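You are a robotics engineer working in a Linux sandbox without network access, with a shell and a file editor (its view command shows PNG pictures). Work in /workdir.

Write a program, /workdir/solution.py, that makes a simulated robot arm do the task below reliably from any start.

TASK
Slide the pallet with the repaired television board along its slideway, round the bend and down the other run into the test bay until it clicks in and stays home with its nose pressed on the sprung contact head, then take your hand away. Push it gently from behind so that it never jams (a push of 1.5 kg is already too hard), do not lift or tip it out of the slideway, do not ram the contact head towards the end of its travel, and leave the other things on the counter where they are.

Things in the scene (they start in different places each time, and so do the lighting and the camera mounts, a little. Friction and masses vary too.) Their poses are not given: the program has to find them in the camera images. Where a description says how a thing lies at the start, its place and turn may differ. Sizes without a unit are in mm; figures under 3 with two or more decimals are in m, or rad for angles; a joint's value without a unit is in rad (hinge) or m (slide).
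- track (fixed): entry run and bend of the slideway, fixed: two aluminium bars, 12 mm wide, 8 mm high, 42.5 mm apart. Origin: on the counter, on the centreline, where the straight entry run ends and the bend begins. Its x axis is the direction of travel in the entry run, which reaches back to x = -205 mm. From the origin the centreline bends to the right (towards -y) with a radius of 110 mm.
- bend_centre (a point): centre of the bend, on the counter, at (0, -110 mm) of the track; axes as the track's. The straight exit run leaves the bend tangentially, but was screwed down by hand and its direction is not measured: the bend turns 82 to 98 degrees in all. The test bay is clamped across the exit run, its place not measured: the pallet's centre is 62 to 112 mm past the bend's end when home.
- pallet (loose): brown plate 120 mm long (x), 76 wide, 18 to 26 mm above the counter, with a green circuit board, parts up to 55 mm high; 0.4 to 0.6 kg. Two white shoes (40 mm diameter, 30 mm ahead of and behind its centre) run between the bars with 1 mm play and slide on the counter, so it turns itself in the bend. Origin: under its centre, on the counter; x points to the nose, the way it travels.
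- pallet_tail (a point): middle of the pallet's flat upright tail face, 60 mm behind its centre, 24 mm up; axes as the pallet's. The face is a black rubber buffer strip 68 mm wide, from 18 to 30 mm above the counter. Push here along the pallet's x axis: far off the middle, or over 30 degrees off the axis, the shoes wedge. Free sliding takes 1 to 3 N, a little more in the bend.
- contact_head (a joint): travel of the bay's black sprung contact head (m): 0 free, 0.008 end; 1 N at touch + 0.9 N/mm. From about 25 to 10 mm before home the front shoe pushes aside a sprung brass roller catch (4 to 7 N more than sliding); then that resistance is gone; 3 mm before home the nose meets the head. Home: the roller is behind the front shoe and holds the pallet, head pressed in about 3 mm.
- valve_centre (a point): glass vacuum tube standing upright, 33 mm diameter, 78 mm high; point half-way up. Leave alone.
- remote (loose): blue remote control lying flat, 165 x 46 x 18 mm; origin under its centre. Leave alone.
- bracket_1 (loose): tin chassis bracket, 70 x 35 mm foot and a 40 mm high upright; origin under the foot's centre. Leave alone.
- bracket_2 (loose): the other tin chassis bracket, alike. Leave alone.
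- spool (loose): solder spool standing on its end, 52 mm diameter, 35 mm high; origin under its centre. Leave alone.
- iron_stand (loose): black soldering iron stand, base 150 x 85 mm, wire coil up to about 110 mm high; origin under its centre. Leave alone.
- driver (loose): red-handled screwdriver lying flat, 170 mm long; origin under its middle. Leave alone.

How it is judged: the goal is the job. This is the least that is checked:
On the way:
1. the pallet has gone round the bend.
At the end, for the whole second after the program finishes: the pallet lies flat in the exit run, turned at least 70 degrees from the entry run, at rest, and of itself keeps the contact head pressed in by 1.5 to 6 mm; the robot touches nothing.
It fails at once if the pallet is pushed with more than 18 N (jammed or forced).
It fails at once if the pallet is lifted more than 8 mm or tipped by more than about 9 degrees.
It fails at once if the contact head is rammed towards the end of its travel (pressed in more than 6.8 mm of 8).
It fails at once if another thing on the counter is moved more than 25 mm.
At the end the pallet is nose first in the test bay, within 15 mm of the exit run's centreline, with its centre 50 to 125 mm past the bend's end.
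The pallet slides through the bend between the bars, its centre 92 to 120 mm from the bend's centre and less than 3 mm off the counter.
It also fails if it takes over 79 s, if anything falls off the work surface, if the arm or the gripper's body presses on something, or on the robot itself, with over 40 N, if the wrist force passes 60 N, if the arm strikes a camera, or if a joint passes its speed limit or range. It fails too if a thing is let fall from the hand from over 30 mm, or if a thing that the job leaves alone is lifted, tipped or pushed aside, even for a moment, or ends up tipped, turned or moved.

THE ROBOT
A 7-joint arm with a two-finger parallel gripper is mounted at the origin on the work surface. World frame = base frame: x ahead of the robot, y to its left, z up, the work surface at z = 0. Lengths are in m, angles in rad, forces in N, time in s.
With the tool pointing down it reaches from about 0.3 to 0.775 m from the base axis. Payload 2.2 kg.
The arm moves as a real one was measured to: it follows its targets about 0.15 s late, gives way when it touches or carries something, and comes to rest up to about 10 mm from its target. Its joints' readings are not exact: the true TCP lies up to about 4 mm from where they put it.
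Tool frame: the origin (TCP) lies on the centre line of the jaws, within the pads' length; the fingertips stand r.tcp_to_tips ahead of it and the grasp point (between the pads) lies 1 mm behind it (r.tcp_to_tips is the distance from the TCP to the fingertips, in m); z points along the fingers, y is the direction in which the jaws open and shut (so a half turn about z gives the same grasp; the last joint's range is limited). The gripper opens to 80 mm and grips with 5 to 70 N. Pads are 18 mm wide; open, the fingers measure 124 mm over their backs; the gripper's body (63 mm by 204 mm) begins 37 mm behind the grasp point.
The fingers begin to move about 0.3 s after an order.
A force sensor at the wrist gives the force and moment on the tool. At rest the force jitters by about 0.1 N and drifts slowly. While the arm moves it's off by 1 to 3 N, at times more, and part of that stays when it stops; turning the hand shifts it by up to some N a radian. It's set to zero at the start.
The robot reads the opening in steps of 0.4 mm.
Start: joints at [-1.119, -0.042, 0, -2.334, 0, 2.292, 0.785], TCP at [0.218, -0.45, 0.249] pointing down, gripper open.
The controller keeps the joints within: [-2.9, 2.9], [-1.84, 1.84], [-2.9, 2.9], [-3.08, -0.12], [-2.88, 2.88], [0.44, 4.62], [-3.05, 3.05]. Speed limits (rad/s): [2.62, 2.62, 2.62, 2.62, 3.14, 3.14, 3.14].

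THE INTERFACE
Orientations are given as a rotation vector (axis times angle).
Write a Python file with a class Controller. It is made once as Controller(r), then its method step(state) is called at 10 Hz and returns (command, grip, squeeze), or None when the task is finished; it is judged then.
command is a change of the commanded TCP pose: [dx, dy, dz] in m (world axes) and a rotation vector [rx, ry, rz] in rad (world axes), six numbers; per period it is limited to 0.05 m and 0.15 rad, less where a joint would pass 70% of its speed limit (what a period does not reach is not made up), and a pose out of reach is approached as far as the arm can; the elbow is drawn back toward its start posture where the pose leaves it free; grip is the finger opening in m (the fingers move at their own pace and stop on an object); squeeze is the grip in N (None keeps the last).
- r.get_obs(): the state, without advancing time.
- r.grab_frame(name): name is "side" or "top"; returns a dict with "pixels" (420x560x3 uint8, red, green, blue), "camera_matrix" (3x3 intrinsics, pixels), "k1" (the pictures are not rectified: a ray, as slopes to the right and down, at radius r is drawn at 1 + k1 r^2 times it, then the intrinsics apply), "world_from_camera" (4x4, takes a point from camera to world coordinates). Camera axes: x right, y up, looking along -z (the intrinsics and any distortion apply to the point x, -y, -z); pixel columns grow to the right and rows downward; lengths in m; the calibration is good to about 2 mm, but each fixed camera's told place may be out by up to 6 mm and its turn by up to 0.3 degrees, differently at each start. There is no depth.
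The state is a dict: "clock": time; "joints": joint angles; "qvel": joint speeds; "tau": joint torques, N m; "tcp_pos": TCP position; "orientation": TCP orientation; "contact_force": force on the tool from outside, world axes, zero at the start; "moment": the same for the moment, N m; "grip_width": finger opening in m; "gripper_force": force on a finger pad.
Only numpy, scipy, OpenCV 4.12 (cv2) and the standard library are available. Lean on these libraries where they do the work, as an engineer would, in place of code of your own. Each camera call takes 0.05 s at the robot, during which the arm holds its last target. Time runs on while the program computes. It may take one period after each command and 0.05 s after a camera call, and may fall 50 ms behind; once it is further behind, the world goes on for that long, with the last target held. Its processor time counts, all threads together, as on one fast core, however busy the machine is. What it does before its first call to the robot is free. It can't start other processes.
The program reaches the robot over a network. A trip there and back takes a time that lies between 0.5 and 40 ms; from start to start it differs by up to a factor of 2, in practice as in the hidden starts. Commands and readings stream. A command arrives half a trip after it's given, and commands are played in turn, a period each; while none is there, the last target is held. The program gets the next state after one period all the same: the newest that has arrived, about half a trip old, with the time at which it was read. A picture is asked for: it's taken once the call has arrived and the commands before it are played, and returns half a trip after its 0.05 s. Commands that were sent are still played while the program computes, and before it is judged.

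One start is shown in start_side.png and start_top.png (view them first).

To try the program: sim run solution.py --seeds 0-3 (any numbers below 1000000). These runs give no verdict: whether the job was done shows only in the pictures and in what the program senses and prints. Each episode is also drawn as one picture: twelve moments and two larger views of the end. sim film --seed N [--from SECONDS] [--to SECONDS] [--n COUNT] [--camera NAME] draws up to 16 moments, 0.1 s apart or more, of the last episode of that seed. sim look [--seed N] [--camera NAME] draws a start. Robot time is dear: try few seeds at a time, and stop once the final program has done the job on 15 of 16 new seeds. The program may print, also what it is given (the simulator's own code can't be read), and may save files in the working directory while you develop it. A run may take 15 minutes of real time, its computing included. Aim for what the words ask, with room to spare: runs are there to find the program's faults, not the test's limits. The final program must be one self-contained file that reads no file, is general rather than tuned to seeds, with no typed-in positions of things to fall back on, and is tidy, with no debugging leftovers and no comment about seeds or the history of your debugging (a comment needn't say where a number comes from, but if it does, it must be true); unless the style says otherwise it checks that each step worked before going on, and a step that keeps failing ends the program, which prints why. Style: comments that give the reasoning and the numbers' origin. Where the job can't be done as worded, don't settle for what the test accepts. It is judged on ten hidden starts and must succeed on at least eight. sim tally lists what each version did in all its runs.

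View /workdir/start_side.png

View /workdir/start_top.png

```bash
cd /workdir; ls -la; sim --help; sim run --help; sim look --help; sim film --help; nproc; python3 -c "import matplotlib; print('mpl')"
```

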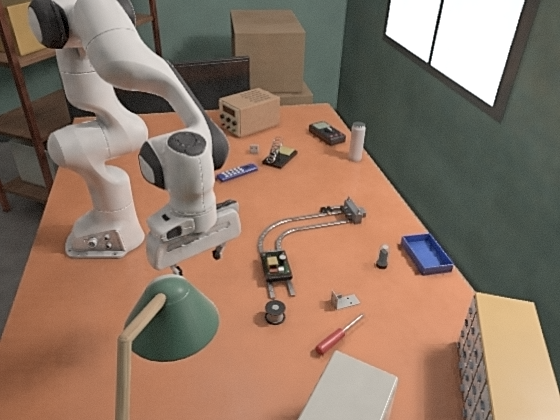

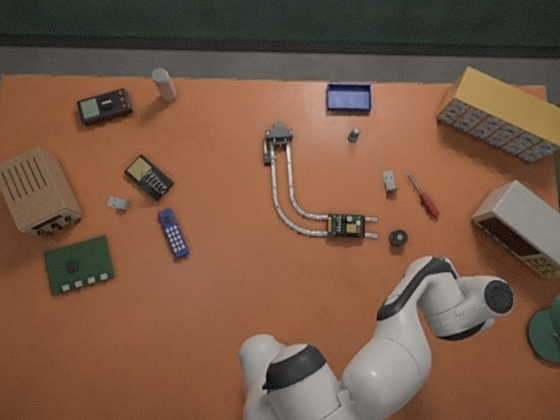

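```text
total 672
drwxr-xr-x  3 agent agent   4096 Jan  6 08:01 .
drwxr-xr-x 23 root  root    4096 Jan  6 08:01 ..
drwxr-xr-x  2 agent agent   4096 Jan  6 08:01 pics
-rw-r--r--  1 agent agent 339589 Jan  1  1970 start_side.png
-rw-r--r--  1 agent agent 335621 Jan  1  1970 start_top.png
usage: sim [-h] {run,look,film,tally} ...

positional arguments:
  {run,look,film,tally}

options:
  -h, --help            show this help message and exit
usage: sim run [-h] [--seeds SEEDS] [--film] program

positional arguments:
  program

options:
  -h, --help     show this help message and exit
  --seeds SEEDS
  --film
usage: sim look [-h] [--seed SEED] [--camera CAMERA]

options:
  -h, --help       show this help message and exit
  --seed SEED
  --camera CAMERA
usage: sim film [-h] [--seed SEED] [--from START] [--to STOP] [--n N]
                [--camera CAMERA]

options:
  -h, --help       show this help message and exit
  --seed SEED
  --from START
  --to STOP
  --n N
  --camera CAMERA
4
Traceback (most recent call last):
  File "<string>", line 1, in <module>
    import matplotlib; print('mpl')
    ^^^^^^^^^^^^^^^^^
ModuleNotFoundError: No module named 'matplotlib'
```

```bash
cd /workdir; mkdir -p dev data; cat > dev/cap.py <<'E'
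import numpy as np, pickle, time, os
class Controller:
    def __init__(s, r):
        s.r=r
    def step(s, st):
        r=s.r
        d={n:[r.grab_frame(n) for _ in range(4)] for n in ('top','side')}
        d['st']=st
        print(st, r.tcp_to_tips, [a for a in dir(r) if not a.startswith('_')])
        for n in ('top','side'): print({k:v for k,v in d[n][0].items() if k!='pixels'})
        k=len(os.listdir('/workdir/data'))
        pickle.dump(d,open('/workdir/data/c%02d_%d.pkl'%(k,os.getpid()),'wb'))
        return None
E
time sim run dev/cap.py --seeds 0-1; ls data pics
```

```text
seed 0: ran (1.79 s)
  peaks (forces smoothed over 0.04 s; joint_speed as a share of its limit): {'wrist_N': 0.05, 'joint_speed': 0.0}
  printed:
    {'clock': 0.0, 'joints': array([-1.11910917e+00, -4.25932200e-02,  1.17154580e-04, -2.33721872e+00,
           -1.05852690e-07,  2.29222208e+00,  7.85416939e-01]), 'qvel': array([-0.00330185, -0.00161032, -0.00252736,  0.00026879,  0.00201124,
            0.0050149 ,  0.0005555 ]), 'tau': array([-3.69960325e-03, -2.69867388e+01, -3.90976313e-02,  2.13396744e+01,
            4.73124422e-01,  2.45797090e+00,  4.04799631e-02]), 'tcp_pos': array([ 0.21777914, -0.44876902,  0.24832329]), 'orientation': array([-2.66147564,  1.6667799 ,  0.00320259]), 'contact_force': array([0., 0., 0.]), 'moment': array([-0.00160423, -0.00103768, -0.00241302]), 'gripper_force': 0.0, 'grip_width': 0.080514} 0.008 ['Unreachable', 'get_obs', 'grab_frame', 'tcp_to_tips']
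    {'camera_matrix': array([[440.25923786,   0.        , 277.52468114],
           [  0.        , 440.25923786, 204.1949462 ],
           [  0.        ,   0.        ,   1.        ]]), 'k1': 0.003291592807219308, 'world_from_camera': array([[-2.19470140e-02,  9.77052195e-01, -2.11866317e-01,
             2.19783225e-01],
           [-9.99756570e-01, -2.19285921e-02,  2.43687785e-03,
             9.59023159e-04],
           [-2.26497319e-03,  2.11868224e-01,  9.77295618e-01,
             1.42038950e+00],
           [ 0.00000000e+00,  0.00000000e+00,  0.00000000e+00,
             1.00000000e+00]])}
    {'camera_matrix': array([[481.82658053,   0.        , 276.22550862],
           [  0.        , 481.82658053, 205.18888025],
           [  0.        ,   0.        ,   1.        ]]), 'k1': 0.05611564125795436, 'world_from_camera': array([[ 0.97088598,  0.1225614 , -0.2058133 ,  0.20077714],
           [-0.23942297,  0.52359807, -0.81763177, -1.25671846],
           [ 0.00755336,  0.84310365,  0.53769803,  0.88112685],
           [ 0.        ,  0.        ,  0.        ,  1.        ]])}
seed 1: ran (1.83 s)
  peaks (forces smoothed over 0.04 s; joint_speed as a share of its limit): {'wrist_N': 0.05, 'joint_speed': 0.0}
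  printed:
    {'clock': 0.0, 'joints': array([-1.11909831e+00, -4.25832697e-02,  1.02013068e-04, -2.33722953e+00,
            2.96120970e-06,  2.29225080e+00,  7.85395478e-01]), 'qvel': array([-0.00282936, -0.00041037,  0.00363715,  0.003064  ,  0.00241682,
            0.00256232,  0.00148119]), 'tau': array([-3.16610626e-03, -2.69827691e+01, -3.71892401e-02,  2.13443999e+01,
            4.76660602e-01,  2.45949555e+00,  4.04178079e-02]), 'tcp_pos': array([ 0.21777793, -0.44877057,  0.24831619]), 'orientation': array([-2.66148973,  1.66676063,  0.00318951]), 'contact_force': array([0., 0., 0.]), 'moment': array([ 0.00238119, -0.00544806,  0.00161186]), 'gripper_force': 0.0, 'grip_width': 0.080514} 0.008 ['Unreachable', 'get_obs', 'grab_frame', 'tcp_to_tips']
    {'camera_matrix': array([[440.25923786,   0.        , 277.52468114],
           [  0.        , 440.25923786, 204.1949462 ],
           [  0.        ,   0.        ,   1.        ]]), 'k1': 0.003291592807219308, 'world_from_camera': array([[-0.03623909,  0.97526696, -0.21803918,  0.2022772 ],
           [-0.99929647, -0.03747321, -0.00152632,  0.01153157],
           [-0.0096592 ,  0.21783047,  0.97593882,  1.44144889],
           [ 0.        ,  0.        ,  0.        ,  1.        ]])}
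    {'camera_matrix': array([[481.82658053,   0.        , 276.22550862],
           [  0.        , 481.82658053, 205.18888025],
           [  0.        ,   0.        ,   1.        ]]), 'k1': 0.05611564125795436, 'world_from_camera': array([[ 0.96565891,  0.16040366, -0.20438573,  0.20034383],
           [-0.25876481,  0.52317738, -0.81198904, -1.24238955],
           [-0.02331602,  0.83699229,  0.54671772,  0.8955452 ],
           [ 0.        ,  0.        ,  0.        ,  1.        ]])}
2 run
data:
c00_894.pkl
c01_892.pkl

pics:

real	0m15.481s
user	0m0.040s
sys	0m0.008s
```

```bash
cd /workdir; sed -i '/print/d' dev/cap.py; sim run dev/cap.py --seeds 2-11 >/dev/null; ls data; cat > dev/util.py <<'E'
import numpy as np, cv2, pickle, glob
def load():
    return [pickle.load(open(f,'rb')) for f in sorted(glob.glob('/workdir/data/c*.pkl'))]
def proj(f,P):
    T=np.linalg.inv(f['world_from_camera']); c=P@T[:3,:3].T+T[:3,3]
    s=np.stack([c[...,0],-c[...,1]],-1)/-c[...,2:]
    s=s*(1+f['k1']*(s**2).sum(-1,keepdims=True)); K=f['camera_matrix']
    return s*[K[0,0],K[1,1]]+K[:2,2]
def ortho(f,img,z,x0,x1,y0,y1,res):
    X,Y=np.meshgrid(np.arange(x1,x0,-res),np.arange(y1,y0,-res),indexing='ij')
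    uv=proj(f,np.stack([X,Y,X*0+z],-1)).astype(np.float32)
    return cv2.remap(img,uv[...,0],uv[...,1],cv2.INTER_CUBIC)
def mean(fs): return np.mean([f['pixels'] for f in fs],0).astype(np.uint8)
E
cat > dev/v1.py <<'E'
from util import *
D=load()
for n in('top','side'):
    ims=[ortho(d[n][0],mean(d[n]),0.008,0.25,0.8,-0.4,0.25,0.0013) for d in D]
    cv2.imwrite('/workdir/pics/o_%s.png'%n,np.vstack([np.hstack(ims[i:i+4]) for i in (0,4,8)])[...,::-1])
E
cd dev; python3 v1.py
```

View /workdir/pics/o_top.png

View /workdir/pics/o_side.png

```text
c00_894.pkl
c01_892.pkl
c02_1710.pkl
c03_1711.pkl
c04_1709.pkl
c05_1708.pkl
c06_3295.pkl
c07_3298.pkl
c08_3292.pkl
c09_3301.pkl
c10_4447.pkl
c11_4790.pkl
```

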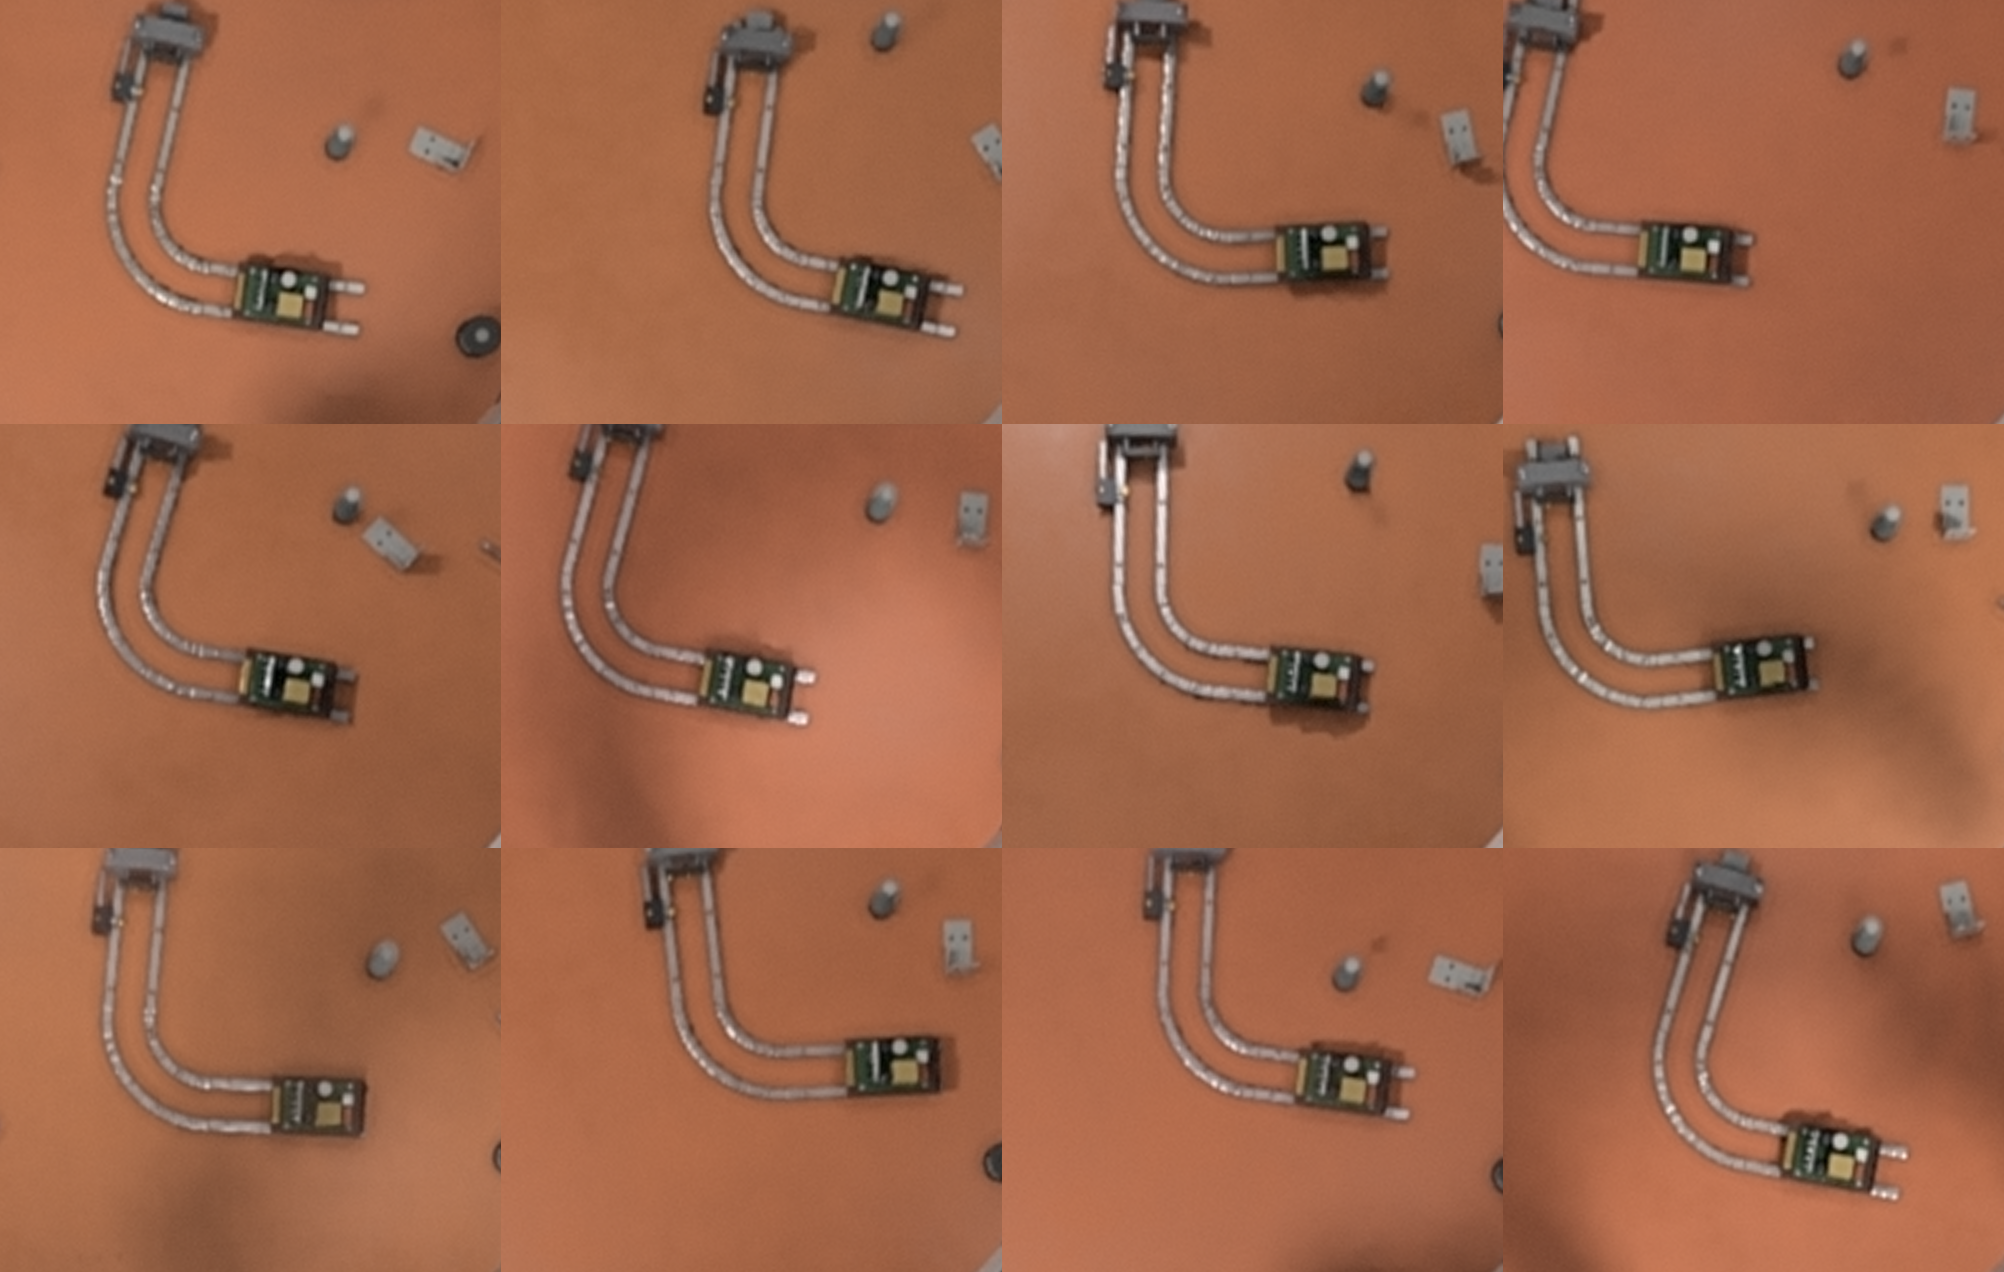

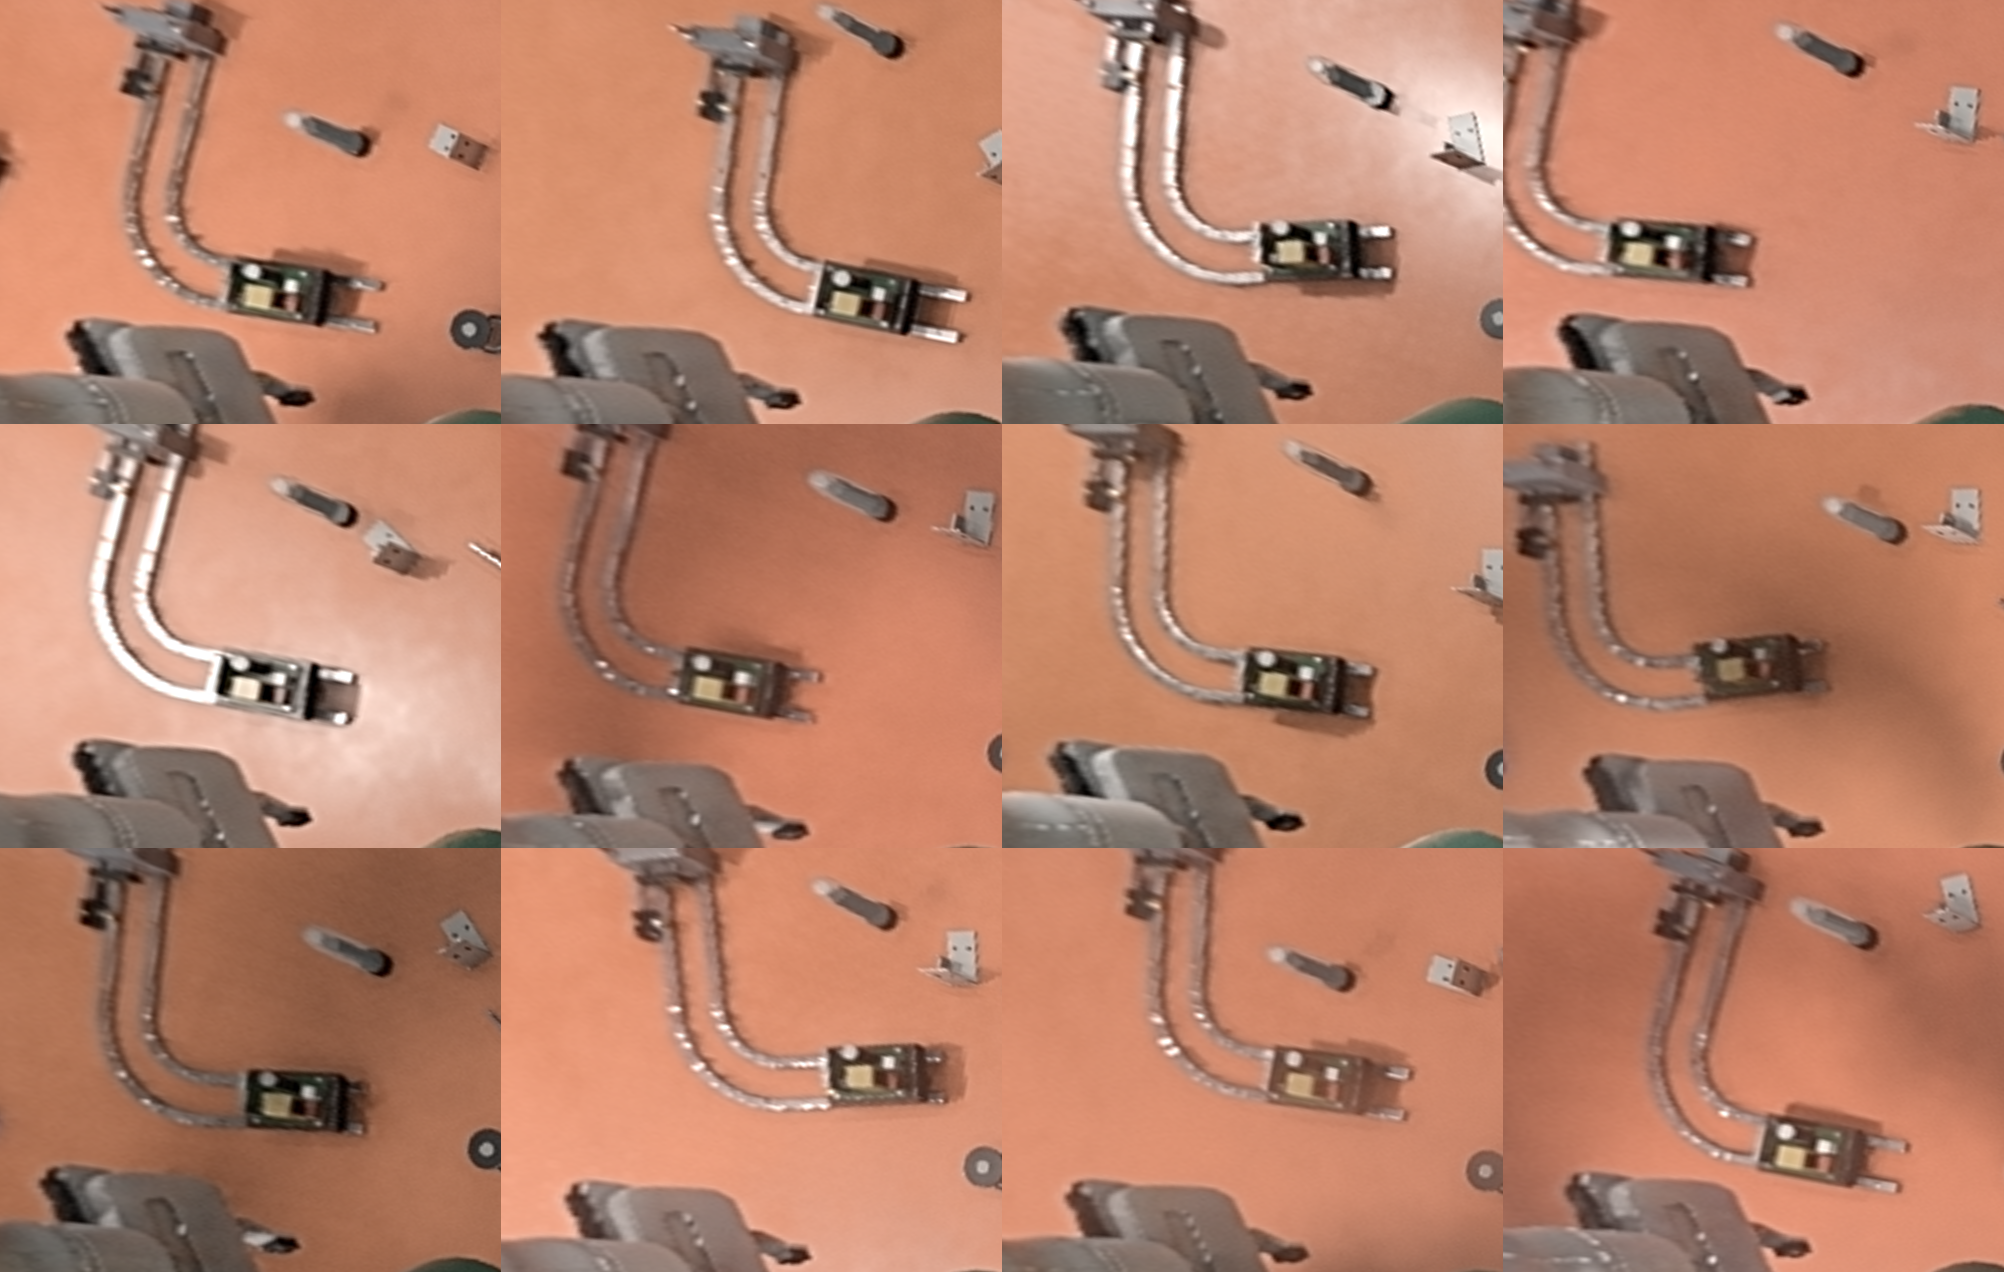

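```bash
cd /workdir/dev; cat > vis.py <<'E'
import numpy as np, cv2
from scipy import ndimage, optimize

BEND_R = 0.110
BAR_OFFSET = 0.02725
BAR_TOP = 0.008

def unit(a):
    return np.stack([np.cos(a), np.sin(a)], -1)

class Track:
    def __init__(self, x, y, yaw, turn):
        self.origin, self.yaw, self.turn = np.array([x, y]), yaw, turn
        self.bend_end = BEND_R * turn
    def heading(self, s):
        return self.yaw - np.clip(s, 0, self.bend_end) / BEND_R
    def point(self, s, left=0.0):
        s = np.asarray(s, float)
        h = self.heading(s)
        centre = self.origin - BEND_R * unit(self.yaw + np.pi / 2)
        straight = s - np.clip(s, 0, self.bend_end)
        return centre + (BEND_R + np.asarray(left))[..., None] * unit(h + np.pi / 2) + straight[..., None] * unit(h)

class View:
    def __init__(self, frames):
        self.cal = frames[0]
        self.rgb = np.mean([f["pixels"] for f in frames], 0, dtype=np.float32)
    def project(self, xy, z):
        T = self.cal["world_from_camera"]; K = self.cal["camera_matrix"]
        p = np.concatenate([xy, np.broadcast_to(z, xy.shape[:-1])[..., None]], -1)
        c = (p - T[:3, 3]) @ T[:3, :3]
        slope = c[..., :2] * [1, -1] / -c[..., 2:]
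        slope *= 1 + self.cal["k1"] * (slope ** 2).sum(-1, keepdims=True)
        return slope * np.diag(K)[:2] + K[:2, 2]
    def sample(self, image, xy, z):
        uv = self.project(xy, z)
        return ndimage.map_coordinates(image, [uv[..., 1], uv[..., 0]], order=1, mode="nearest")
    def greyness(self):
        return np.minimum((self.rgb[..., 2] + 10) / (self.rgb[..., 0] + 10), 1.0)

def bar_contrast(view, grey, track, z):
    s = np.arange(-0.04, track.bend_end + 0.08, 0.003) if 0 else np.linspace(-0.04, 0.26, 100)
    across = np.array([-0.013, -0.003, 0, 0.003, 0.013])
    left = np.array([-BAR_OFFSET, BAR_OFFSET])[:, None] + across
    g = view.sample(grey, track.point(s[:, None, None], left), z)
    return g @ np.array([-1/2, 1/3, 1/3, 1/3, -1/2])

def search_track(view):
    res = 0.004
    xs, ys = np.arange(0.1, 1.0, res), np.arange(-0.6, 0.6, res)
    grid = np.stack(np.meshgrid(xs, ys, indexing="ij"), -1)
    plan = view.sample(view.greyness(), grid, BAR_TOP)
    ridges = cv2.morphologyEx(plan, cv2.MORPH_TOPHAT, np.ones((6, 6), np.uint8))
    ridges = cv2.GaussianBlur(np.minimum(ridges, 0.25), (0, 0), 1.0)
    s = np.arange(-0.04, 0.25, 0.002)[:, None]
    best = (-np.inf,)
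    for yaw in np.radians(np.arange(0, 360, 4)):
        cells = np.round(Track(0, 0, yaw, np.pi / 2).point(s, [-BAR_OFFSET, BAR_OFFSET]) / res).astype(int).reshape(-1, 2)
        corner = cells.min(0) - 4
        t = np.zeros(cells.max(0) - corner + 5, np.float32)
        t[tuple((cells - corner).T)] = 1
        m = cv2.matchTemplate(ridges, cv2.GaussianBlur(t, (0, 0), 1.0), cv2.TM_CCOEFF_NORMED)
        _, score, _, (j, i) = cv2.minMaxLoc(m)
        best = max(best, (score, xs[0] + res * (i - corner[0]), ys[0] + res * (j - corner[1]), yaw))
    return best[0], np.array([*best[1:], np.pi / 2])

def refine(view, p, z, span):
    grey = view.greyness()
    scale = np.array([0.004, 0.004, 0.04, 0.04])
    f = lambda q: -bar_contrast(view, grey, Track(*(p + q * scale)), z).mean()
    starts = [np.array([a, b, 0, 0]) for a in span for b in span]
    q = min(starts, key=f)
    r = optimize.minimize(f, q, method="Nelder-Mead", options=dict(initial_simplex=q + np.vstack([np.zeros(4), np.eye(4)]), xatol=0.02, fatol=1e-5))
    return p + r.x * scale, -r.fun
E
cat > v2.py <<'E'
from util import *; from vis import *; import time
D=load(); ims=[]
np.set_printoptions(precision=1,suppress=True)
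for d in D:
    t=time.process_time()
    T,S=View(d['top']),View(d['side'])
    sc,p=search_track(T); p1,c1=refine(T,p,.007,[0]); p2,c2=refine(S,p1,.005,np.arange(-6,7))
    k=np.array([1e3,1e3,57.3,57.3])
    print('%.2f %.2f %.2f'%(sc,c1,c2),p1*k,(p2-p1)*k,'%.2f'%(time.process_time()-t))
    tr=Track(*p1)
    a,b=np.meshgrid(np.arange(-.26,0.0,.0005),np.arange(.06,-.06,-.0005))
    row=[]
    for V,tr in((T,Track(*p1)),):
      for aa,z in((a,.026),(a+.26+tr.bend_end+.03,.02)):
        uv=V.project(tr.point(aa,b),z).astype(np.float32)
        row.append(cv2.remap(V.rgb,uv[...,0],uv[...,1],cv2.INTER_CUBIC))
    ims.append(np.hstack(row))
cv2.imwrite('../pics/z.png',np.clip(np.hstack([np.vstack(ims[:6]),np.vstack(ims[6:])])[...,::-1]*1.3,0,255))
E
python3 v2.py
```

View /workdir/pics/z.png

```text
0.85 0.28 0.14 [425.9 -13.9  80.4  93.7] [  6.5 -13.3  -1.5  -0.9] 0.37
0.85 0.31 0.21 [ 434.8 -141.2   77.8   85.5] [-6.7  0.3  0.1  0. ] 0.39
0.85 0.30 0.24 [466.6 -36.2  87.2  90.6] [ 0.8 -1.5 -1.3 -0.8] 0.49
0.84 0.31 0.16 [478.4 128.8  86.3  98.7] [0.3 9.9 1.8 1.7] 0.50
0.83 0.29 0.26 [480.8   0.6  78.8  95.8] [ 1.4 22.5 -6.5 -7.3] 0.52
0.83 0.31 0.12 [478.4  47.3  80.   95. ] [1.1 5.  0.4 2. ] 0.38
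0.85 0.31 0.18 [479.7 -29.9  85.5  86.3] [-1.5 16.7 -4.7 -5.1] 0.41
0.84 0.32 0.14 [467.2  44.2  98.3  93.2] [-2.9 -7.1  0.1  1. ] 0.37
0.84 0.27 0.15 [467.6 -23.3  88.2  93.3] [6.4 8.7 1.  1.9] 0.30
0.86 0.28 0.18 [ 508.2 -119.6   93.1   87.4] [-13.5   6.6  -0.6  -1.9] 0.35
0.86 0.29 0.14 [507.1 -85.4  84.4  86.5] [ 3.2 27.4 -5.3 -4.5] 0.40
0.85 0.29 0.13 [414.5 -71.8  80.9  97. ] [ 8.4 13.8 -1.5 -0.6] 0.39
[ WARN:0@9.412] global loadsave.cpp:1063 imwrite_ Unsupported depth image for selected encoder is fallbacked to CV_8U.
```

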